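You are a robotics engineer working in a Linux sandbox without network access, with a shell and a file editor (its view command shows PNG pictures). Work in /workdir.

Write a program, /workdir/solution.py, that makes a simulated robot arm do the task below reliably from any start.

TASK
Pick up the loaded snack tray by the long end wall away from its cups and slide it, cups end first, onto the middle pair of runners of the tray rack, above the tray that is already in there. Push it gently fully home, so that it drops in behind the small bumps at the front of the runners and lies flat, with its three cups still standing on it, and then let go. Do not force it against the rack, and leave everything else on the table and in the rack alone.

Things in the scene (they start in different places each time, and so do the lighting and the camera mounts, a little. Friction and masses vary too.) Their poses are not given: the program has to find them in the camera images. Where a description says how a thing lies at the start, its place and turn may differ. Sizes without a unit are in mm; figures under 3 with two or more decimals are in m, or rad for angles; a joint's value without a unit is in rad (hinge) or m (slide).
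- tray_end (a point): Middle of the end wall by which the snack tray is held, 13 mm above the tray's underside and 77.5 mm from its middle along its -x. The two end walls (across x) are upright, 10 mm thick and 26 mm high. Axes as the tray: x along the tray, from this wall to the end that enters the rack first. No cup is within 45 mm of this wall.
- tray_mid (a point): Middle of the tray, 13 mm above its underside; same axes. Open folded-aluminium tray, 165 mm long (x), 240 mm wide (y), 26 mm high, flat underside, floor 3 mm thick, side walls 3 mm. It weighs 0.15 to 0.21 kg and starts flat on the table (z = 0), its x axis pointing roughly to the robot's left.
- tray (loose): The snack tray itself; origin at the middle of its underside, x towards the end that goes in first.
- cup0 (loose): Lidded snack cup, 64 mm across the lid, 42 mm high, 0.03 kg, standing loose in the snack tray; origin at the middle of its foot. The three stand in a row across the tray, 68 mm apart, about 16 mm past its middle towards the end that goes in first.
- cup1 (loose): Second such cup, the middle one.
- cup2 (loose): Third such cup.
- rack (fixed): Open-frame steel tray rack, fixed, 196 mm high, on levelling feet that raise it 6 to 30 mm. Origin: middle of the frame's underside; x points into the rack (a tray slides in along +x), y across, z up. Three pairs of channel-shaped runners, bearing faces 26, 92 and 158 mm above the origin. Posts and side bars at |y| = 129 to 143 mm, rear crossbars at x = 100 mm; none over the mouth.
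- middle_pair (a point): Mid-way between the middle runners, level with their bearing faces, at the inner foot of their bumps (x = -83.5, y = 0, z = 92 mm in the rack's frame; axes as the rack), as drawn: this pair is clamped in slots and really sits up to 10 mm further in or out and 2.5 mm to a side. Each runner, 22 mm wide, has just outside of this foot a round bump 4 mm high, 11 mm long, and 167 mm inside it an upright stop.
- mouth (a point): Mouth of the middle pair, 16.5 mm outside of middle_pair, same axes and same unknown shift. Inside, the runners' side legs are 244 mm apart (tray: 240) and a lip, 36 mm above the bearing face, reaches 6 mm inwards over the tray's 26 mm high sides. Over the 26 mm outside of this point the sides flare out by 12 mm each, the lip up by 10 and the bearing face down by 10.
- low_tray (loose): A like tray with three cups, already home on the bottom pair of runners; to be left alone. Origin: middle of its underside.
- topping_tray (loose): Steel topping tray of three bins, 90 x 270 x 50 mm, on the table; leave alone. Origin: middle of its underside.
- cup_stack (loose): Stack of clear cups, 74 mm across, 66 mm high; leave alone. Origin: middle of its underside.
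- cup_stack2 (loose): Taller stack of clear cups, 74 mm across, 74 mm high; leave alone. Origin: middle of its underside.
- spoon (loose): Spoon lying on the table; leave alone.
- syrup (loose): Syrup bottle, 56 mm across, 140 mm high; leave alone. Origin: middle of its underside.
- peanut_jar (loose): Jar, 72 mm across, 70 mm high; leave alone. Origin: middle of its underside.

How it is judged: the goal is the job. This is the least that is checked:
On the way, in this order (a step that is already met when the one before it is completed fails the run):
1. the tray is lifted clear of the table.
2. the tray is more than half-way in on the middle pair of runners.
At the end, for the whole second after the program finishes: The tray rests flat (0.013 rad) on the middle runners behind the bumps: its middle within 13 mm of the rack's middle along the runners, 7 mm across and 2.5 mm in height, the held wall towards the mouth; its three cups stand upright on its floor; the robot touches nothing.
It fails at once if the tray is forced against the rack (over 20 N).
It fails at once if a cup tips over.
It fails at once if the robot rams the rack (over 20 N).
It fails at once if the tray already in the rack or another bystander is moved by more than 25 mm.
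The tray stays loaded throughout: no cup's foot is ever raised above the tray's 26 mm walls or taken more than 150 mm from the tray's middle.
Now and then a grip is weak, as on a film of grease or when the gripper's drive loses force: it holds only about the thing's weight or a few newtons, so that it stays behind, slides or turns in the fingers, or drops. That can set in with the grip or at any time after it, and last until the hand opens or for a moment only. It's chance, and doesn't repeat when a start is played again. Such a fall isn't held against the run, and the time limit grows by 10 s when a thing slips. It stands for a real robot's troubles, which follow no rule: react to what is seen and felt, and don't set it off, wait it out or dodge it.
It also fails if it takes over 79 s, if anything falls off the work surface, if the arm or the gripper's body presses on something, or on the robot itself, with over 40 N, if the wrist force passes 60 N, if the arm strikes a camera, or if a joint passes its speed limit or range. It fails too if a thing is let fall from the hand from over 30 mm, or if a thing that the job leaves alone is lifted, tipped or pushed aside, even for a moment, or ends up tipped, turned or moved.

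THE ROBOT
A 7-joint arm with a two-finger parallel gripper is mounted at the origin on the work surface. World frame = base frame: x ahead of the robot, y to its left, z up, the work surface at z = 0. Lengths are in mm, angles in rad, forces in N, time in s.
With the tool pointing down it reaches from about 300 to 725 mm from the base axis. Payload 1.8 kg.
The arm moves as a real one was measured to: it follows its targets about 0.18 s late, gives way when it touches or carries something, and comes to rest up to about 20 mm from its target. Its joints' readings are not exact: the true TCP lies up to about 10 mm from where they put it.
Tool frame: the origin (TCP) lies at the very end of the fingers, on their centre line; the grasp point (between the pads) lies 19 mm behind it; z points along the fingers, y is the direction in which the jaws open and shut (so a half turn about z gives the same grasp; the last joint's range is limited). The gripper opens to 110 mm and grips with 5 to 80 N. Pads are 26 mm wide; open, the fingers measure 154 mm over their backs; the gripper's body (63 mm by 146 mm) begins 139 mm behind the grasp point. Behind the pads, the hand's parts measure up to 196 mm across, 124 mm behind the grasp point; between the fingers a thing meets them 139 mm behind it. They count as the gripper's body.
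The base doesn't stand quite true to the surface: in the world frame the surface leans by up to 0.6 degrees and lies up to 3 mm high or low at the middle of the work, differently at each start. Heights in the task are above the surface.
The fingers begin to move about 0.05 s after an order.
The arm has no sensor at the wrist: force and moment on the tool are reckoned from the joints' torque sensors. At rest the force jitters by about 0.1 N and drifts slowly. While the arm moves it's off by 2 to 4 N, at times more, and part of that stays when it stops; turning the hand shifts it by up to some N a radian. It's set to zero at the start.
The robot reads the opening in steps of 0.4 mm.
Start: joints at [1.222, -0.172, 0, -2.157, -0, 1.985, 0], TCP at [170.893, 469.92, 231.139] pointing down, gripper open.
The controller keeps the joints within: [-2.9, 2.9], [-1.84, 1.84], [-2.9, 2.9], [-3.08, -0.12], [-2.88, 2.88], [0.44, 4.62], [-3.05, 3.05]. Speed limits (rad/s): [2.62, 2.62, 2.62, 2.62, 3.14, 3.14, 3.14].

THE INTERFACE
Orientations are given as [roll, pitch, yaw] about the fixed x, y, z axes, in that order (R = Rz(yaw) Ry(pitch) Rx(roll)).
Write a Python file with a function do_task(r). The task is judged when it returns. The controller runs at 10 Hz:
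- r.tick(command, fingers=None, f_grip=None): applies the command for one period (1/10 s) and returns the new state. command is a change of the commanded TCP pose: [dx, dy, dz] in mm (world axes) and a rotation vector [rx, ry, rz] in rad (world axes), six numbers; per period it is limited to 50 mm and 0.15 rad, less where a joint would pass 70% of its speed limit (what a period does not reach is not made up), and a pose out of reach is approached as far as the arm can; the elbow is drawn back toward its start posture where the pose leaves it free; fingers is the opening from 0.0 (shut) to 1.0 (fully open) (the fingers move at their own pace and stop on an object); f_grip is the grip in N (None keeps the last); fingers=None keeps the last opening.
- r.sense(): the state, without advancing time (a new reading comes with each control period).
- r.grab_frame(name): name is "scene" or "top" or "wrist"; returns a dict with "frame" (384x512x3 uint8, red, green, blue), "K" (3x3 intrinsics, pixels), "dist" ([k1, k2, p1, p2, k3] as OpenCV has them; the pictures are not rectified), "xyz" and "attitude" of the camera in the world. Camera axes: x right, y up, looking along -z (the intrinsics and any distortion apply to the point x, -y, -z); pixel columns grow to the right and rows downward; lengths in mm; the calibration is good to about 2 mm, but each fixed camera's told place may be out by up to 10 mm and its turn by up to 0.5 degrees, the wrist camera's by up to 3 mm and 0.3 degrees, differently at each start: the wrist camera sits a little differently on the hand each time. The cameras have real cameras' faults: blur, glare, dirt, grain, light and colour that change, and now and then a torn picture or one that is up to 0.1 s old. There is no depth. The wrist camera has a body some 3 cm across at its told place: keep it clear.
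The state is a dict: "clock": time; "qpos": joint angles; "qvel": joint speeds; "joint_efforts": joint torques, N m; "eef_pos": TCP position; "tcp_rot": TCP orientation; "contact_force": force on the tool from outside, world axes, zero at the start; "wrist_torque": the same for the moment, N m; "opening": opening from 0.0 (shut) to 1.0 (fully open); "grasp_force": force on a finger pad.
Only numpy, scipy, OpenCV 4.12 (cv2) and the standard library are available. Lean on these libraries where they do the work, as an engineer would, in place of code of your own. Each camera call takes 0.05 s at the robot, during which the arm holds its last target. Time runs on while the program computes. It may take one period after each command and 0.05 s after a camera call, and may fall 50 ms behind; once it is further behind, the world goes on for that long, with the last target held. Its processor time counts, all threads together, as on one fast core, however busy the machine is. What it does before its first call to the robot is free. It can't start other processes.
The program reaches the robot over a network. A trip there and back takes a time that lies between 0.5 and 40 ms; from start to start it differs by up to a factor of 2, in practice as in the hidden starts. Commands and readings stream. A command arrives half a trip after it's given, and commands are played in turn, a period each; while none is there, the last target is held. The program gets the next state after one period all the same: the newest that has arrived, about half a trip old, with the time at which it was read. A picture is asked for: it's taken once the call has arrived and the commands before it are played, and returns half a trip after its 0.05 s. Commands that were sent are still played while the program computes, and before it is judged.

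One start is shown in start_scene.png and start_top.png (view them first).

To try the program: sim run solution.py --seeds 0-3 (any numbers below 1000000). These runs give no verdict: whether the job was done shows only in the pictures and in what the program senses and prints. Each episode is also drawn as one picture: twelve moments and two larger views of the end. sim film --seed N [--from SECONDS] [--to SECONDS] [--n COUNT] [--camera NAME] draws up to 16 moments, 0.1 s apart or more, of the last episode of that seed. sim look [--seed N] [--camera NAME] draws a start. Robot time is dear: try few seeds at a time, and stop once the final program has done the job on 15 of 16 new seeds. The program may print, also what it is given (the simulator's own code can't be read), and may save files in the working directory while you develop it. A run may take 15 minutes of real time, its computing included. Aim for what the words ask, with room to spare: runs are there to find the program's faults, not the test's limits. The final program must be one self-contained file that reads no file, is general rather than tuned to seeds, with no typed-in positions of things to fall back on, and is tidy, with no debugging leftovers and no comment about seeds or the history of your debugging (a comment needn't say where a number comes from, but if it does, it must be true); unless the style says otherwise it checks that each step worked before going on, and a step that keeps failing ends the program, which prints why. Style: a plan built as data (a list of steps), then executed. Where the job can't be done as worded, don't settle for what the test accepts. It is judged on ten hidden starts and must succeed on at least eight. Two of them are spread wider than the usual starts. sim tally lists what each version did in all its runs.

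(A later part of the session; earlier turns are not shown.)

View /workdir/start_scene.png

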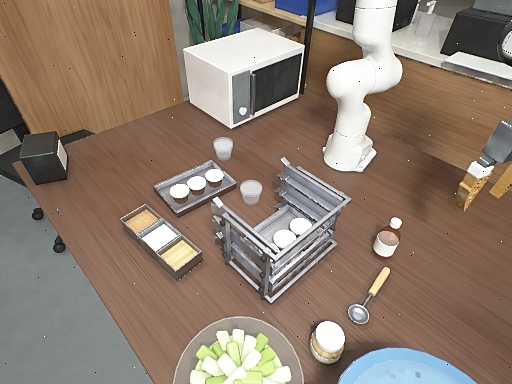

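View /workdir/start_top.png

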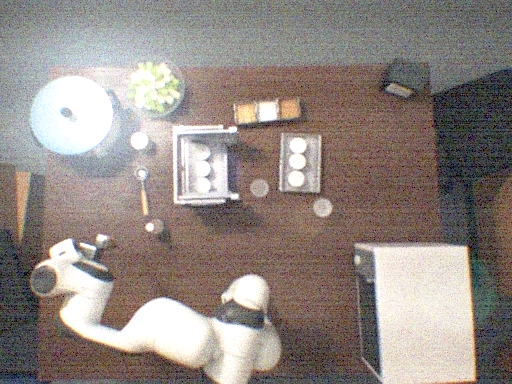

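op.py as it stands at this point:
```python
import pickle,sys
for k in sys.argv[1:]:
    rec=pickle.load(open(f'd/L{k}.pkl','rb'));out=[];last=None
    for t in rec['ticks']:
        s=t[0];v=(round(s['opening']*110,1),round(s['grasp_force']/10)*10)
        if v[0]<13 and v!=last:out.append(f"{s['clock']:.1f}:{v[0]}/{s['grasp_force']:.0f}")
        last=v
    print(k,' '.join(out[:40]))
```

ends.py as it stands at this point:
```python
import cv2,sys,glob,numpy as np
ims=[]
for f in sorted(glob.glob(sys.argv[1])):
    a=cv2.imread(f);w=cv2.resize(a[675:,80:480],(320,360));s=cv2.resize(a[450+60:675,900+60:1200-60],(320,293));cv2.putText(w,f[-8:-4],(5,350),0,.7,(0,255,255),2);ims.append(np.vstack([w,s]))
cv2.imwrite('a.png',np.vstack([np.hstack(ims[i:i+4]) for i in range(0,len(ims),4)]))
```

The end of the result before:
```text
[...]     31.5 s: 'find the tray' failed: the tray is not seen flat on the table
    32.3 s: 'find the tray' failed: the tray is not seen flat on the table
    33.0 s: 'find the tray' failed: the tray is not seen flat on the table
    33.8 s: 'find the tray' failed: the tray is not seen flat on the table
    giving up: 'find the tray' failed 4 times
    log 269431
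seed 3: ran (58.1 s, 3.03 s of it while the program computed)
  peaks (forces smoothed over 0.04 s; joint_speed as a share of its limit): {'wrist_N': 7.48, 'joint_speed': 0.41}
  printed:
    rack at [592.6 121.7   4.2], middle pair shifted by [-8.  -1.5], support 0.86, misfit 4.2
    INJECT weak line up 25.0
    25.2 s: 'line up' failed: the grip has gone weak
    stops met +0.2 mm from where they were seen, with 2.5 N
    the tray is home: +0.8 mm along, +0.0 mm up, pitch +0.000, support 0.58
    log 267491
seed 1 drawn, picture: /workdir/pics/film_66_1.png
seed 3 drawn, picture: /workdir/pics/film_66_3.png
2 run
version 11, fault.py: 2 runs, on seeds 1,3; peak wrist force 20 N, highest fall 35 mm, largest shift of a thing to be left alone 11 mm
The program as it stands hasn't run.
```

```bash
cd /workdir; python3 op.py 269431; sim film --seed 1 --from 25.5 --to 31.5 --n 16 --camera wrist; cp "$(ls -t pics/part* | head -1)" b.png
```

View /workdir/b.png

```text
269431 19.9:12.6/0 19.9:9.8/3 20.1:7.7/70 25.7:11.9/5 26.7:11.6/5 26.8:10.5/5 26.9:9.5/5 27.1:9.8/5 27.2:10.5/5 27.3:11.6/6
picture: /workdir/pics/part_9_1.png
```

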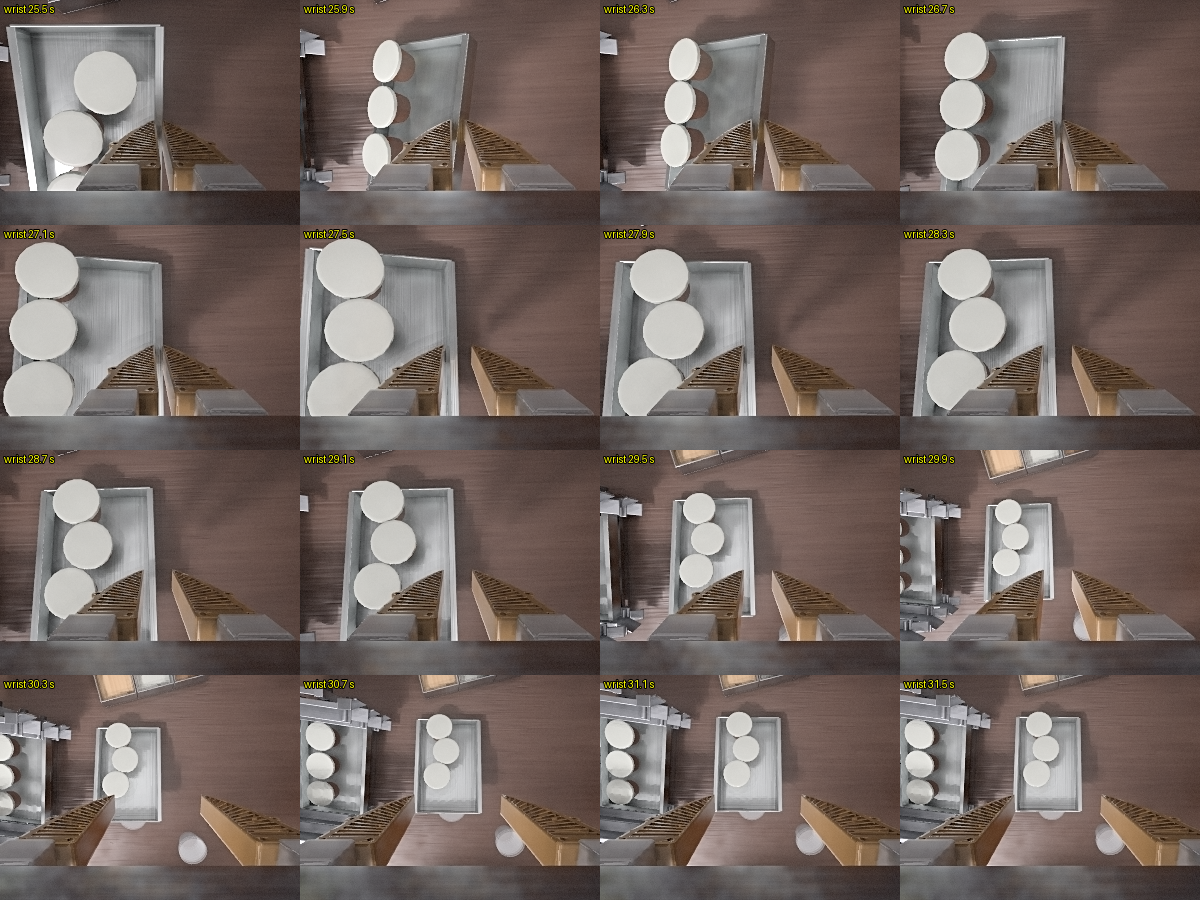

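```bash
cd /workdir; sim run solution.py --seeds 2000-2007 | grep -v drawn; python3 ends.py "$(ls -t pics/film_*_2000.png | head -1 | sed 's/2000.png/200*/')"
```

View /workdir/a.png

```text
seed 2000: ran (43.34 s, 2.46 s of it while the program computed)
  peaks (forces smoothed over 0.04 s; joint_speed as a share of its limit): {'wrist_N': 4.41, 'joint_speed': 0.4}
  printed:
    rack at [561.  171.6  17. ], middle pair shifted by [-9.  2.], support 0.83, misfit 8.8
    stops met +1.4 mm from where they were seen, with 2.9 N
    the tray is home: +0.8 mm along, -0.4 mm up, pitch -0.000, support 1.00
seed 2001: ran (42.57 s, 2.52 s of it while the program computed)
  peaks (forces smoothed over 0.04 s; joint_speed as a share of its limit): {'wrist_N': 7.1, 'joint_speed': 0.4}
  printed:
    rack at [561.7 175.6  11.8], middle pair shifted by [-1.5 -1.5], support 0.84, misfit 6.6
    stops met +1.2 mm from where they were seen, with 3.7 N
    the tray is home: +0.8 mm along, -0.2 mm up, pitch -0.000, support 0.68
seed 2002: ran (45.78 s, 2.73 s of it while the program computed)
  peaks (forces smoothed over 0.04 s; joint_speed as a share of its limit): {'wrist_N': 4.74, 'joint_speed': 0.4}
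  printed:
    rack at [572.5 110.3  23.5], middle pair shifted by [8. 2.], support 0.84, misfit 5.5
    21.2 s: 'check the squeeze' failed: the jaws squeeze with only 5 N
    stops met -0.0 mm from where they were seen, with 3.1 N
    the tray is home: +0.7 mm along, -0.3 mm up, pitch +0.000, support 0.64
seed 2003: ran (42.29 s, 2.72 s of it while the program computed)
  peaks (forces smoothed over 0.04 s; joint_speed as a share of its limit): {'wrist_N': 4.53, 'joint_speed': 0.4}
  printed:
    rack at [572.4 178.5  23.7], middle pair shifted by [-4.   1.5], support 0.85, misfit 6.6
    stops met +0.2 mm from where they were seen, with 2.7 N
    the tray is home: +0.9 mm along, -0.4 mm up, pitch +0.000, support 0.77
seed 2004: ran (41.73 s, 2.48 s of it while the program computed)
  peaks (forces smoothed over 0.04 s; joint_speed as a share of its limit): {'wrist_N': 4.41, 'joint_speed': 0.4}
  printed:
    rack at [588.1 151.3  19.3], middle pair shifted by [ 3. -1.], support 0.78, misfit 3.7
    stops met +0.7 mm from where they were seen, with 2.4 N
    the tray is home: +0.6 mm along, -0.4 mm up, pitch -0.000, support 1.00
seed 2005: ran (43.91 s, 2.58 s of it while the program computed)
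  peaks (forces smoothed over 0.04 s; joint_speed as a share of its limit): {'wrist_N': 5.13, 'joint_speed': 0.4}
  printed:
    rack at [547.6 134.2   3.4], middle pair shifted by [4.5 0. ], support 0.83, misfit 6.8
    stops met +0.5 mm from where they were seen, with 2.5 N
    the tray is home: +0.6 mm along, -0.5 mm up, pitch -0.001, support 1.00
seed 2006: ran (43.6 s, 2.55 s of it while the program computed)
  peaks (forces smoothed over 0.04 s; joint_speed as a share of its limit): {'wrist_N': 4.65, 'joint_speed': 0.4}
  printed:
    rack at [552.7 126.8   9. ], middle pair shifted by [7.5 0. ], support 0.86, misfit 4.6
    stops met +1.1 mm from where they were seen, with 4.2 N
    the tray is home: +1.2 mm along, -0.3 mm up, pitch +0.000, support 0.62
seed 2007: ran (41.97 s, 2.42 s of it while the program computed)
  peaks (forces smoothed over 0.04 s; joint_speed as a share of its limit): {'wrist_N': 4.8, 'joint_speed': 0.4}
  printed:
    rack at [547.2 148.6   9.5], middle pair shifted by [5.  0.5], support 0.80, misfit 6.1
    stops met +1.2 mm from where they were seen, with 3.3 N
    the tray is home: +0.9 mm along, +0.2 mm up, pitch +0.000, support 0.99
8 run
```

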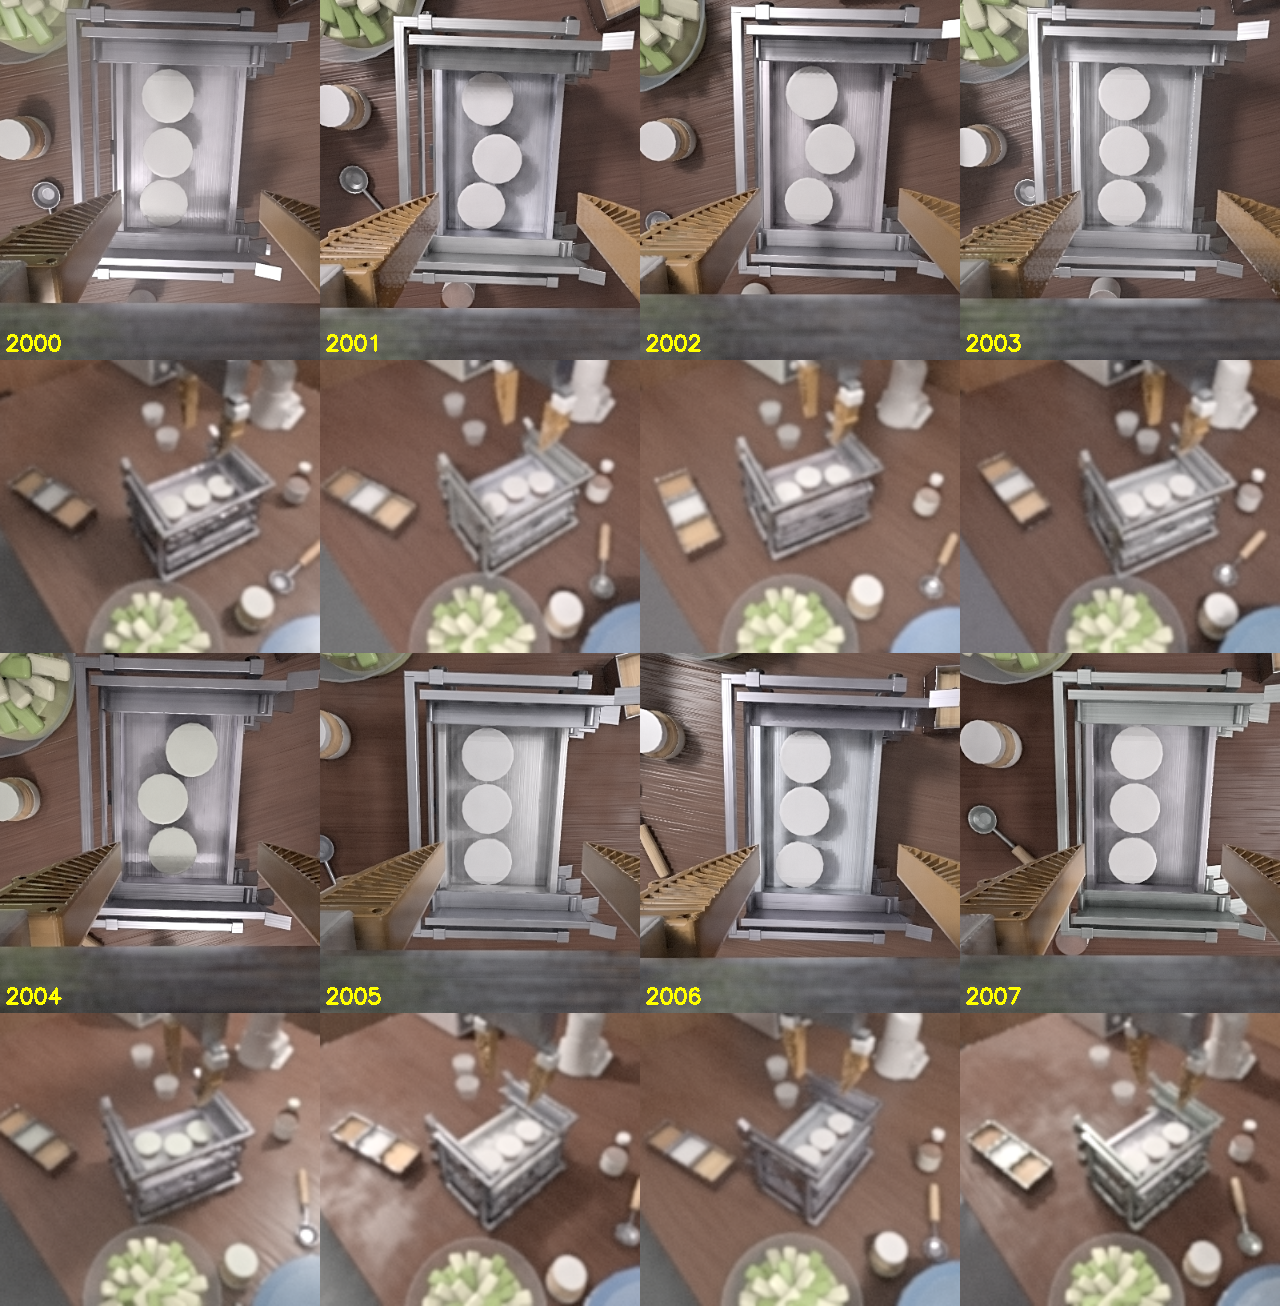

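```bash
cd /workdir && md5sum solution.py && sim run solution.py --seeds 2008-2015 2>&1 | tail -120; sim tally | tail -4
```

```text
7d56d80c563697d97aa0746dd486c6eb  solution.py
seed 2008: ran (43.01 s, 2.58 s of it while the program computed)
  peaks (forces smoothed over 0.04 s; joint_speed as a share of its limit): {'wrist_N': 4.71, 'joint_speed': 0.41}
  printed:
    rack at [555.6 167.7   9.5], middle pair shifted by [8. 1.], support 0.79, misfit 3.6
    stops met +0.9 mm from where they were seen, with 3.3 N
    the tray is home: +0.9 mm along, -0.1 mm up, pitch +0.000, support 0.58
seed 2009: ran (43.77 s, 2.73 s of it while the program computed)
  peaks (forces smoothed over 0.04 s; joint_speed as a share of its limit): {'wrist_N': 5.15, 'joint_speed': 0.4}
  printed:
    rack at [590.7 132.1  15.3], middle pair shifted by [-5.5  0.5], support 0.84, misfit 5.4
    stops met +0.9 mm from where they were seen, with 3.6 N
    the tray is home: +0.9 mm along, -0.3 mm up, pitch -0.000, support 1.00
seed 2010: ran (44.18 s, 2.56 s of it while the program computed)
  peaks (forces smoothed over 0.04 s; joint_speed as a share of its limit): {'wrist_N': 4.62, 'joint_speed': 0.4}
  printed:
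    rack at [552.5 117.7  21.3], middle pair shifted by [-5.   0.5], support 0.82, misfit 4.0
    stops met +0.6 mm from where they were seen, with 4.3 N
    the tray is home: +0.9 mm along, -0.2 mm up, pitch -0.000, support 0.71
seed 2011: ran (63.94 s, 3.09 s of it while the program computed)
  peaks (forces smoothed over 0.04 s; joint_speed as a share of its limit): {'wrist_N': 6.8, 'joint_speed': 0.41}
  printed:
    rack at [573.1 117.6  19.6], middle pair shifted by [ 5. -1.], support 0.83, misfit 6.0
    27.4 s: 'line up' failed: the tray slipped by 6 mm and 0.08 rad
    stops met +0.6 mm from where they were seen, with 3.4 N
    the tray is home: -0.1 mm along, -0.7 mm up, pitch -0.001, support 1.00
seed 2012: ran (42.11 s, 2.56 s of it while the program computed)
  peaks (forces smoothed over 0.04 s; joint_speed as a share of its limit): {'wrist_N': 4.31, 'joint_speed': 0.4}
  printed:
    rack at [554.4 121.4  24.6], middle pair shifted by [-5.  -2.5], support 0.84, misfit 4.8
    stops met +0.6 mm from where they were seen, with 3.4 N
    the tray is home: +0.6 mm along, +0.3 mm up, pitch +0.000, support 0.58
seed 2013: ran (43.47 s, 2.38 s of it while the program computed)
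  peaks (forces smoothed over 0.04 s; joint_speed as a share of its limit): {'wrist_N': 5.19, 'joint_speed': 0.4}
  printed:
    rack at [548.4 173.9  26.8], middle pair shifted by [-4.5 -1. ], support 0.81, misfit 5.4
    stops met +1.1 mm from where they were seen, with 2.7 N
    the tray is home: +0.3 mm along, -0.7 mm up, pitch -0.000, support 1.00
seed 2014: ran (41.63 s, 2.45 s of it while the program computed)
  peaks (forces smoothed over 0.04 s; joint_speed as a share of its limit): {'wrist_N': 4.53, 'joint_speed': 0.4}
  printed:
    rack at [552.2 139.   21.3], middle pair shifted by [8.5 0.5], support 0.85, misfit 4.8
    stops met +1.7 mm from where they were seen, with 3.1 N
    the tray is home: +1.2 mm along, -0.1 mm up, pitch -0.000, support 1.00
seed 2015: ran (43.6 s, 2.57 s of it while the program computed)
  peaks (forces smoothed over 0.04 s; joint_speed as a share of its limit): {'wrist_N': 4.41, 'joint_speed': 0.4}
  printed:
    rack at [547.1 216.2   6.4], middle pair shifted by [ 0. -1.], support 0.81, misfit 5.0
    stops met +0.2 mm from where they were seen, with 2.7 N
    the tray is home: +0.1 mm along, -0.4 mm up, pitch +0.000, support 0.99
seed 2008 drawn, picture: /workdir/pics/film_82_2008.png
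seed 2009 drawn, picture: /workdir/pics/film_82_2009.png
seed 2010 drawn, picture: /workdir/pics/film_82_2010.png
seed 2011 drawn, picture: /workdir/pics/film_82_2011.png
seed 2012 drawn, picture: /workdir/pics/film_82_2012.png
seed 2013 drawn, picture: /workdir/pics/film_82_2013.png
seed 2014 drawn, picture: /workdir/pics/film_82_2014.png
seed 2015 drawn, picture: /workdir/pics/film_82_2015.png
8 run
version 9, solution.py: 8 runs, on seeds 1000-1007; peak wrist force 5 N, highest fall 2 mm, largest shift of a thing to be left alone 0 mm
version 10, fault.py: 2 runs, on seeds 5-6; peak wrist force 10 N, highest fall 38 mm, largest shift of a thing to be left alone 136 mm
version 11, fault.py: 2 runs, on seeds 1,3; peak wrist force 20 N, highest fall 35 mm, largest shift of a thing to be left alone 11 mm
version 12, solution.py as it stands: 16 runs, on seeds 2000-2015; peak wrist force 7 N, highest fall 1 mm, largest shift of a thing to be left alone 0 mm
```

```bash
cd /workdir && python3 ends.py "/workdir/pics/film_82_20*" && wc -l solution.py && grep -n -i -E "seed|debug|open\(|imwrite|np\.save" solution.py; grep -n "^import\|^from" solution.py
```

View /workdir/a.png

View /workdir/pics/film_82_2011.png

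```text
881 solution.py
8:from collections import Counter, deque, namedtuple
10:import cv2
11:import numpy as np
12:from numpy.linalg import inv, norm
13:from scipy.ndimage import maximum_filter
14:from scipy.optimize import least_squares
15:from scipy.spatial.transform import Rotation
```

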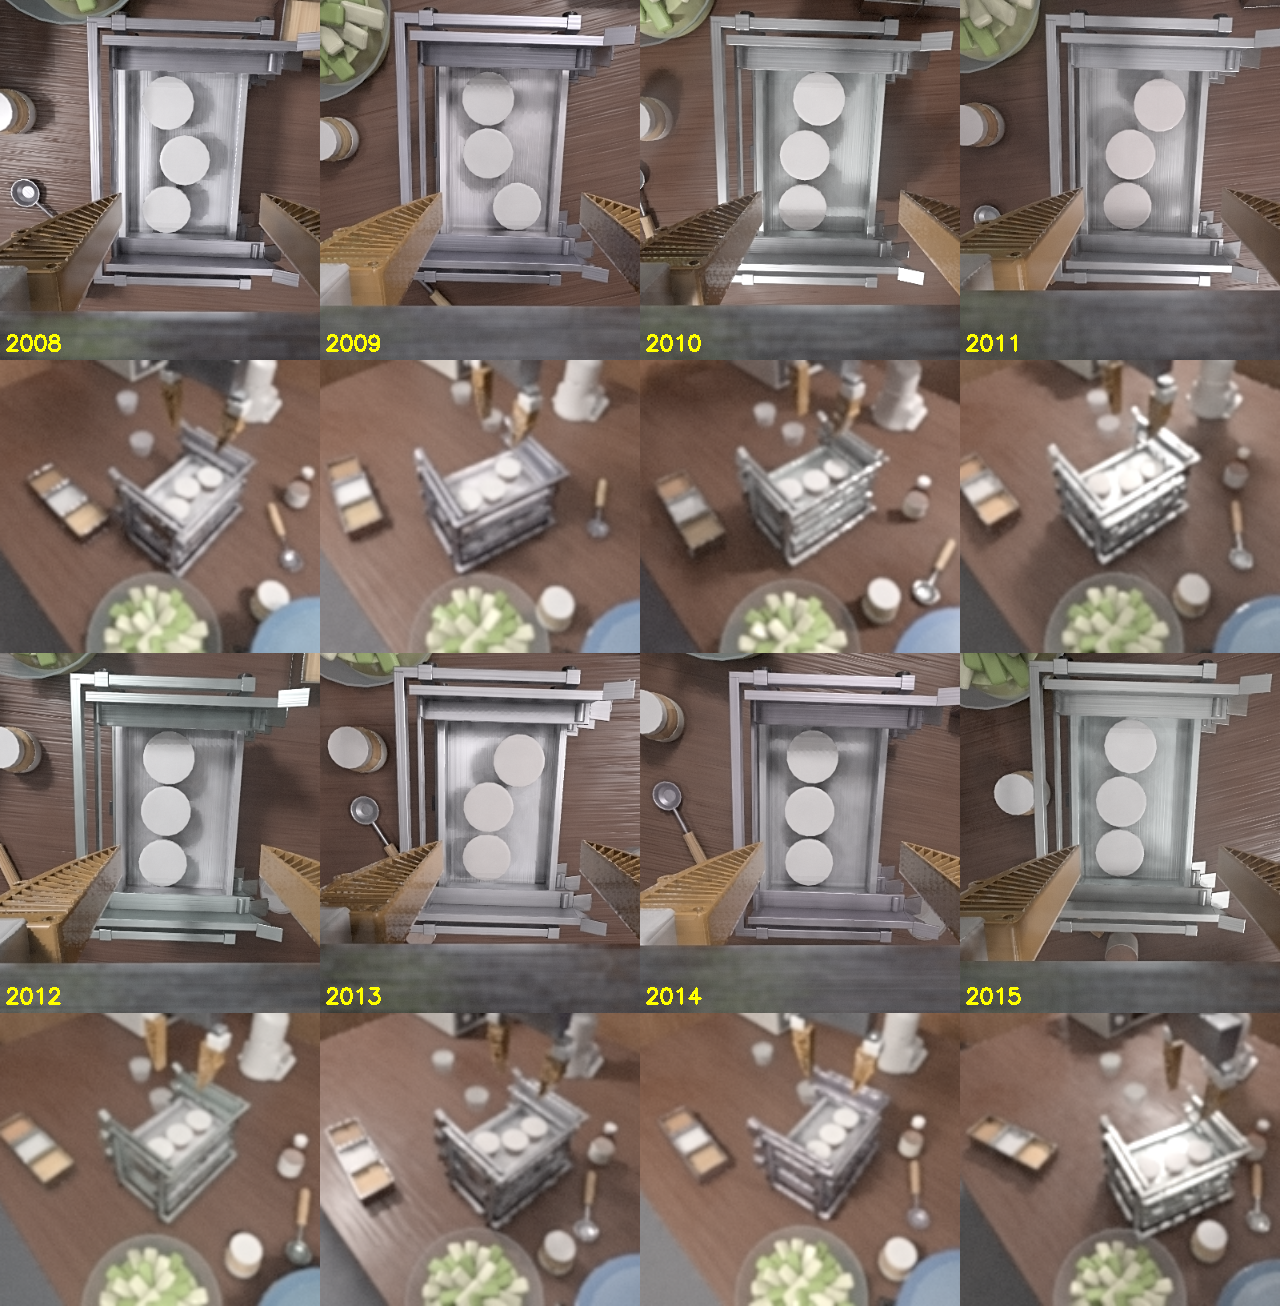

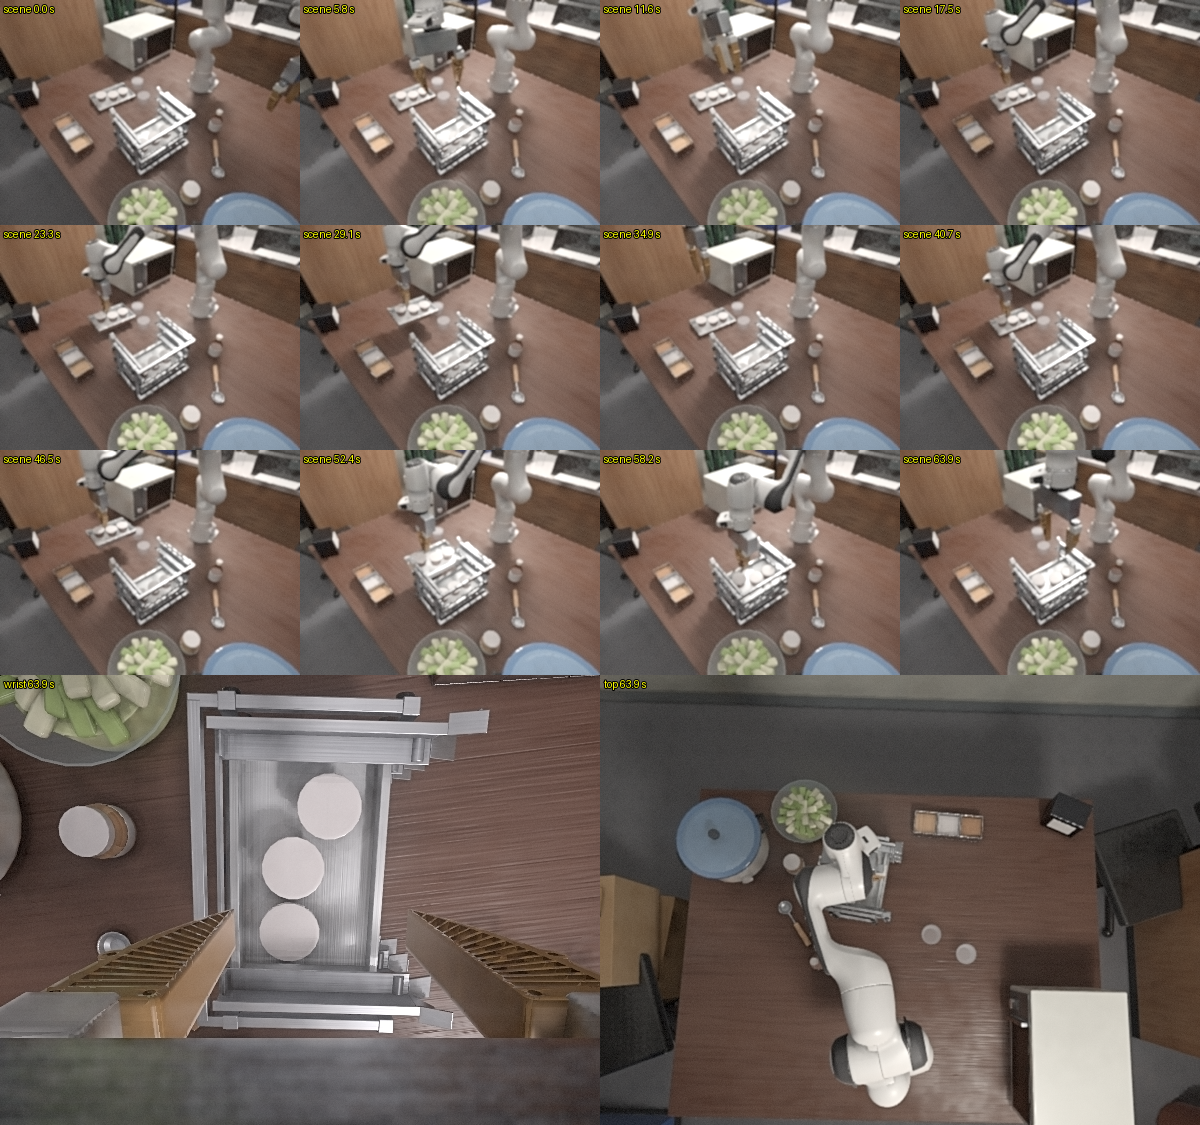

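```bash
cd /workdir && for s in 2009 2013; do sim film --seed $s --from 0 --to 42 --n 12 --camera wrist; done; sim look --seed 2009 --camera top; sim look --seed 2013 --camera top
```

```text
picture: /workdir/pics/part_10_2009.png
picture: /workdir/pics/part_11_2013.png
picture: /workdir/pics/look_2.png
picture: /workdir/pics/look_3.png
```

View /workdir/pics/part_10_2009.png

View /workdir/pics/look_3.png

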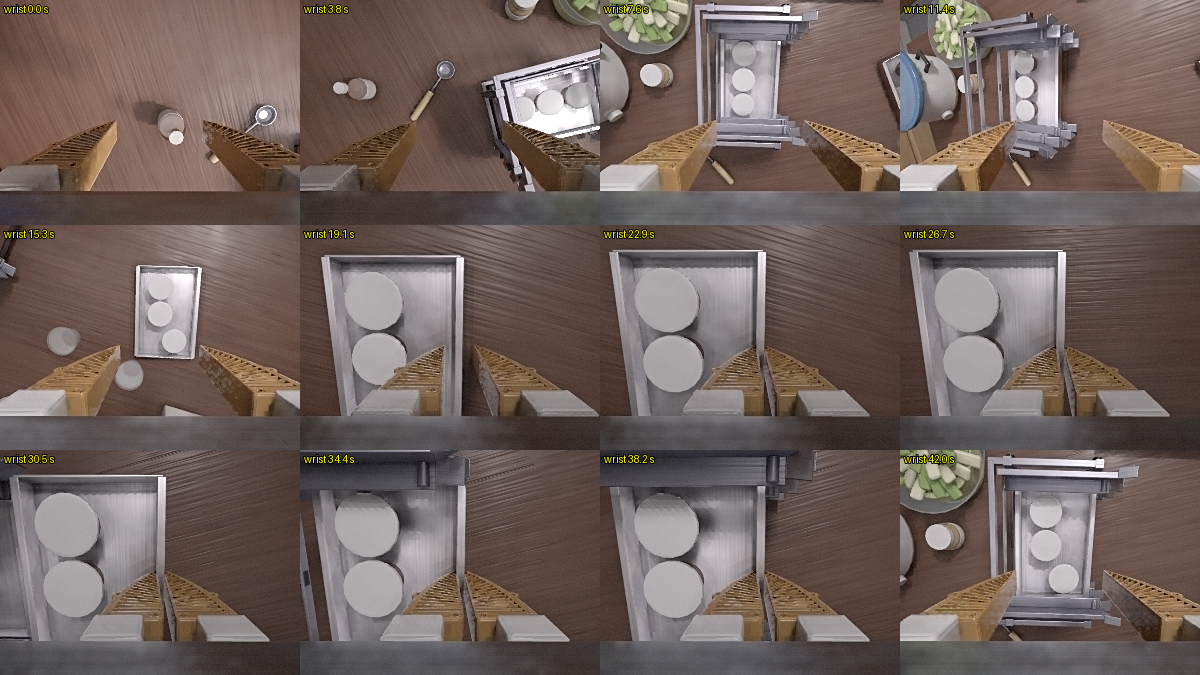

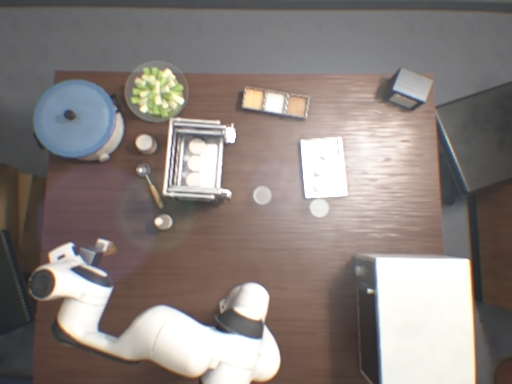

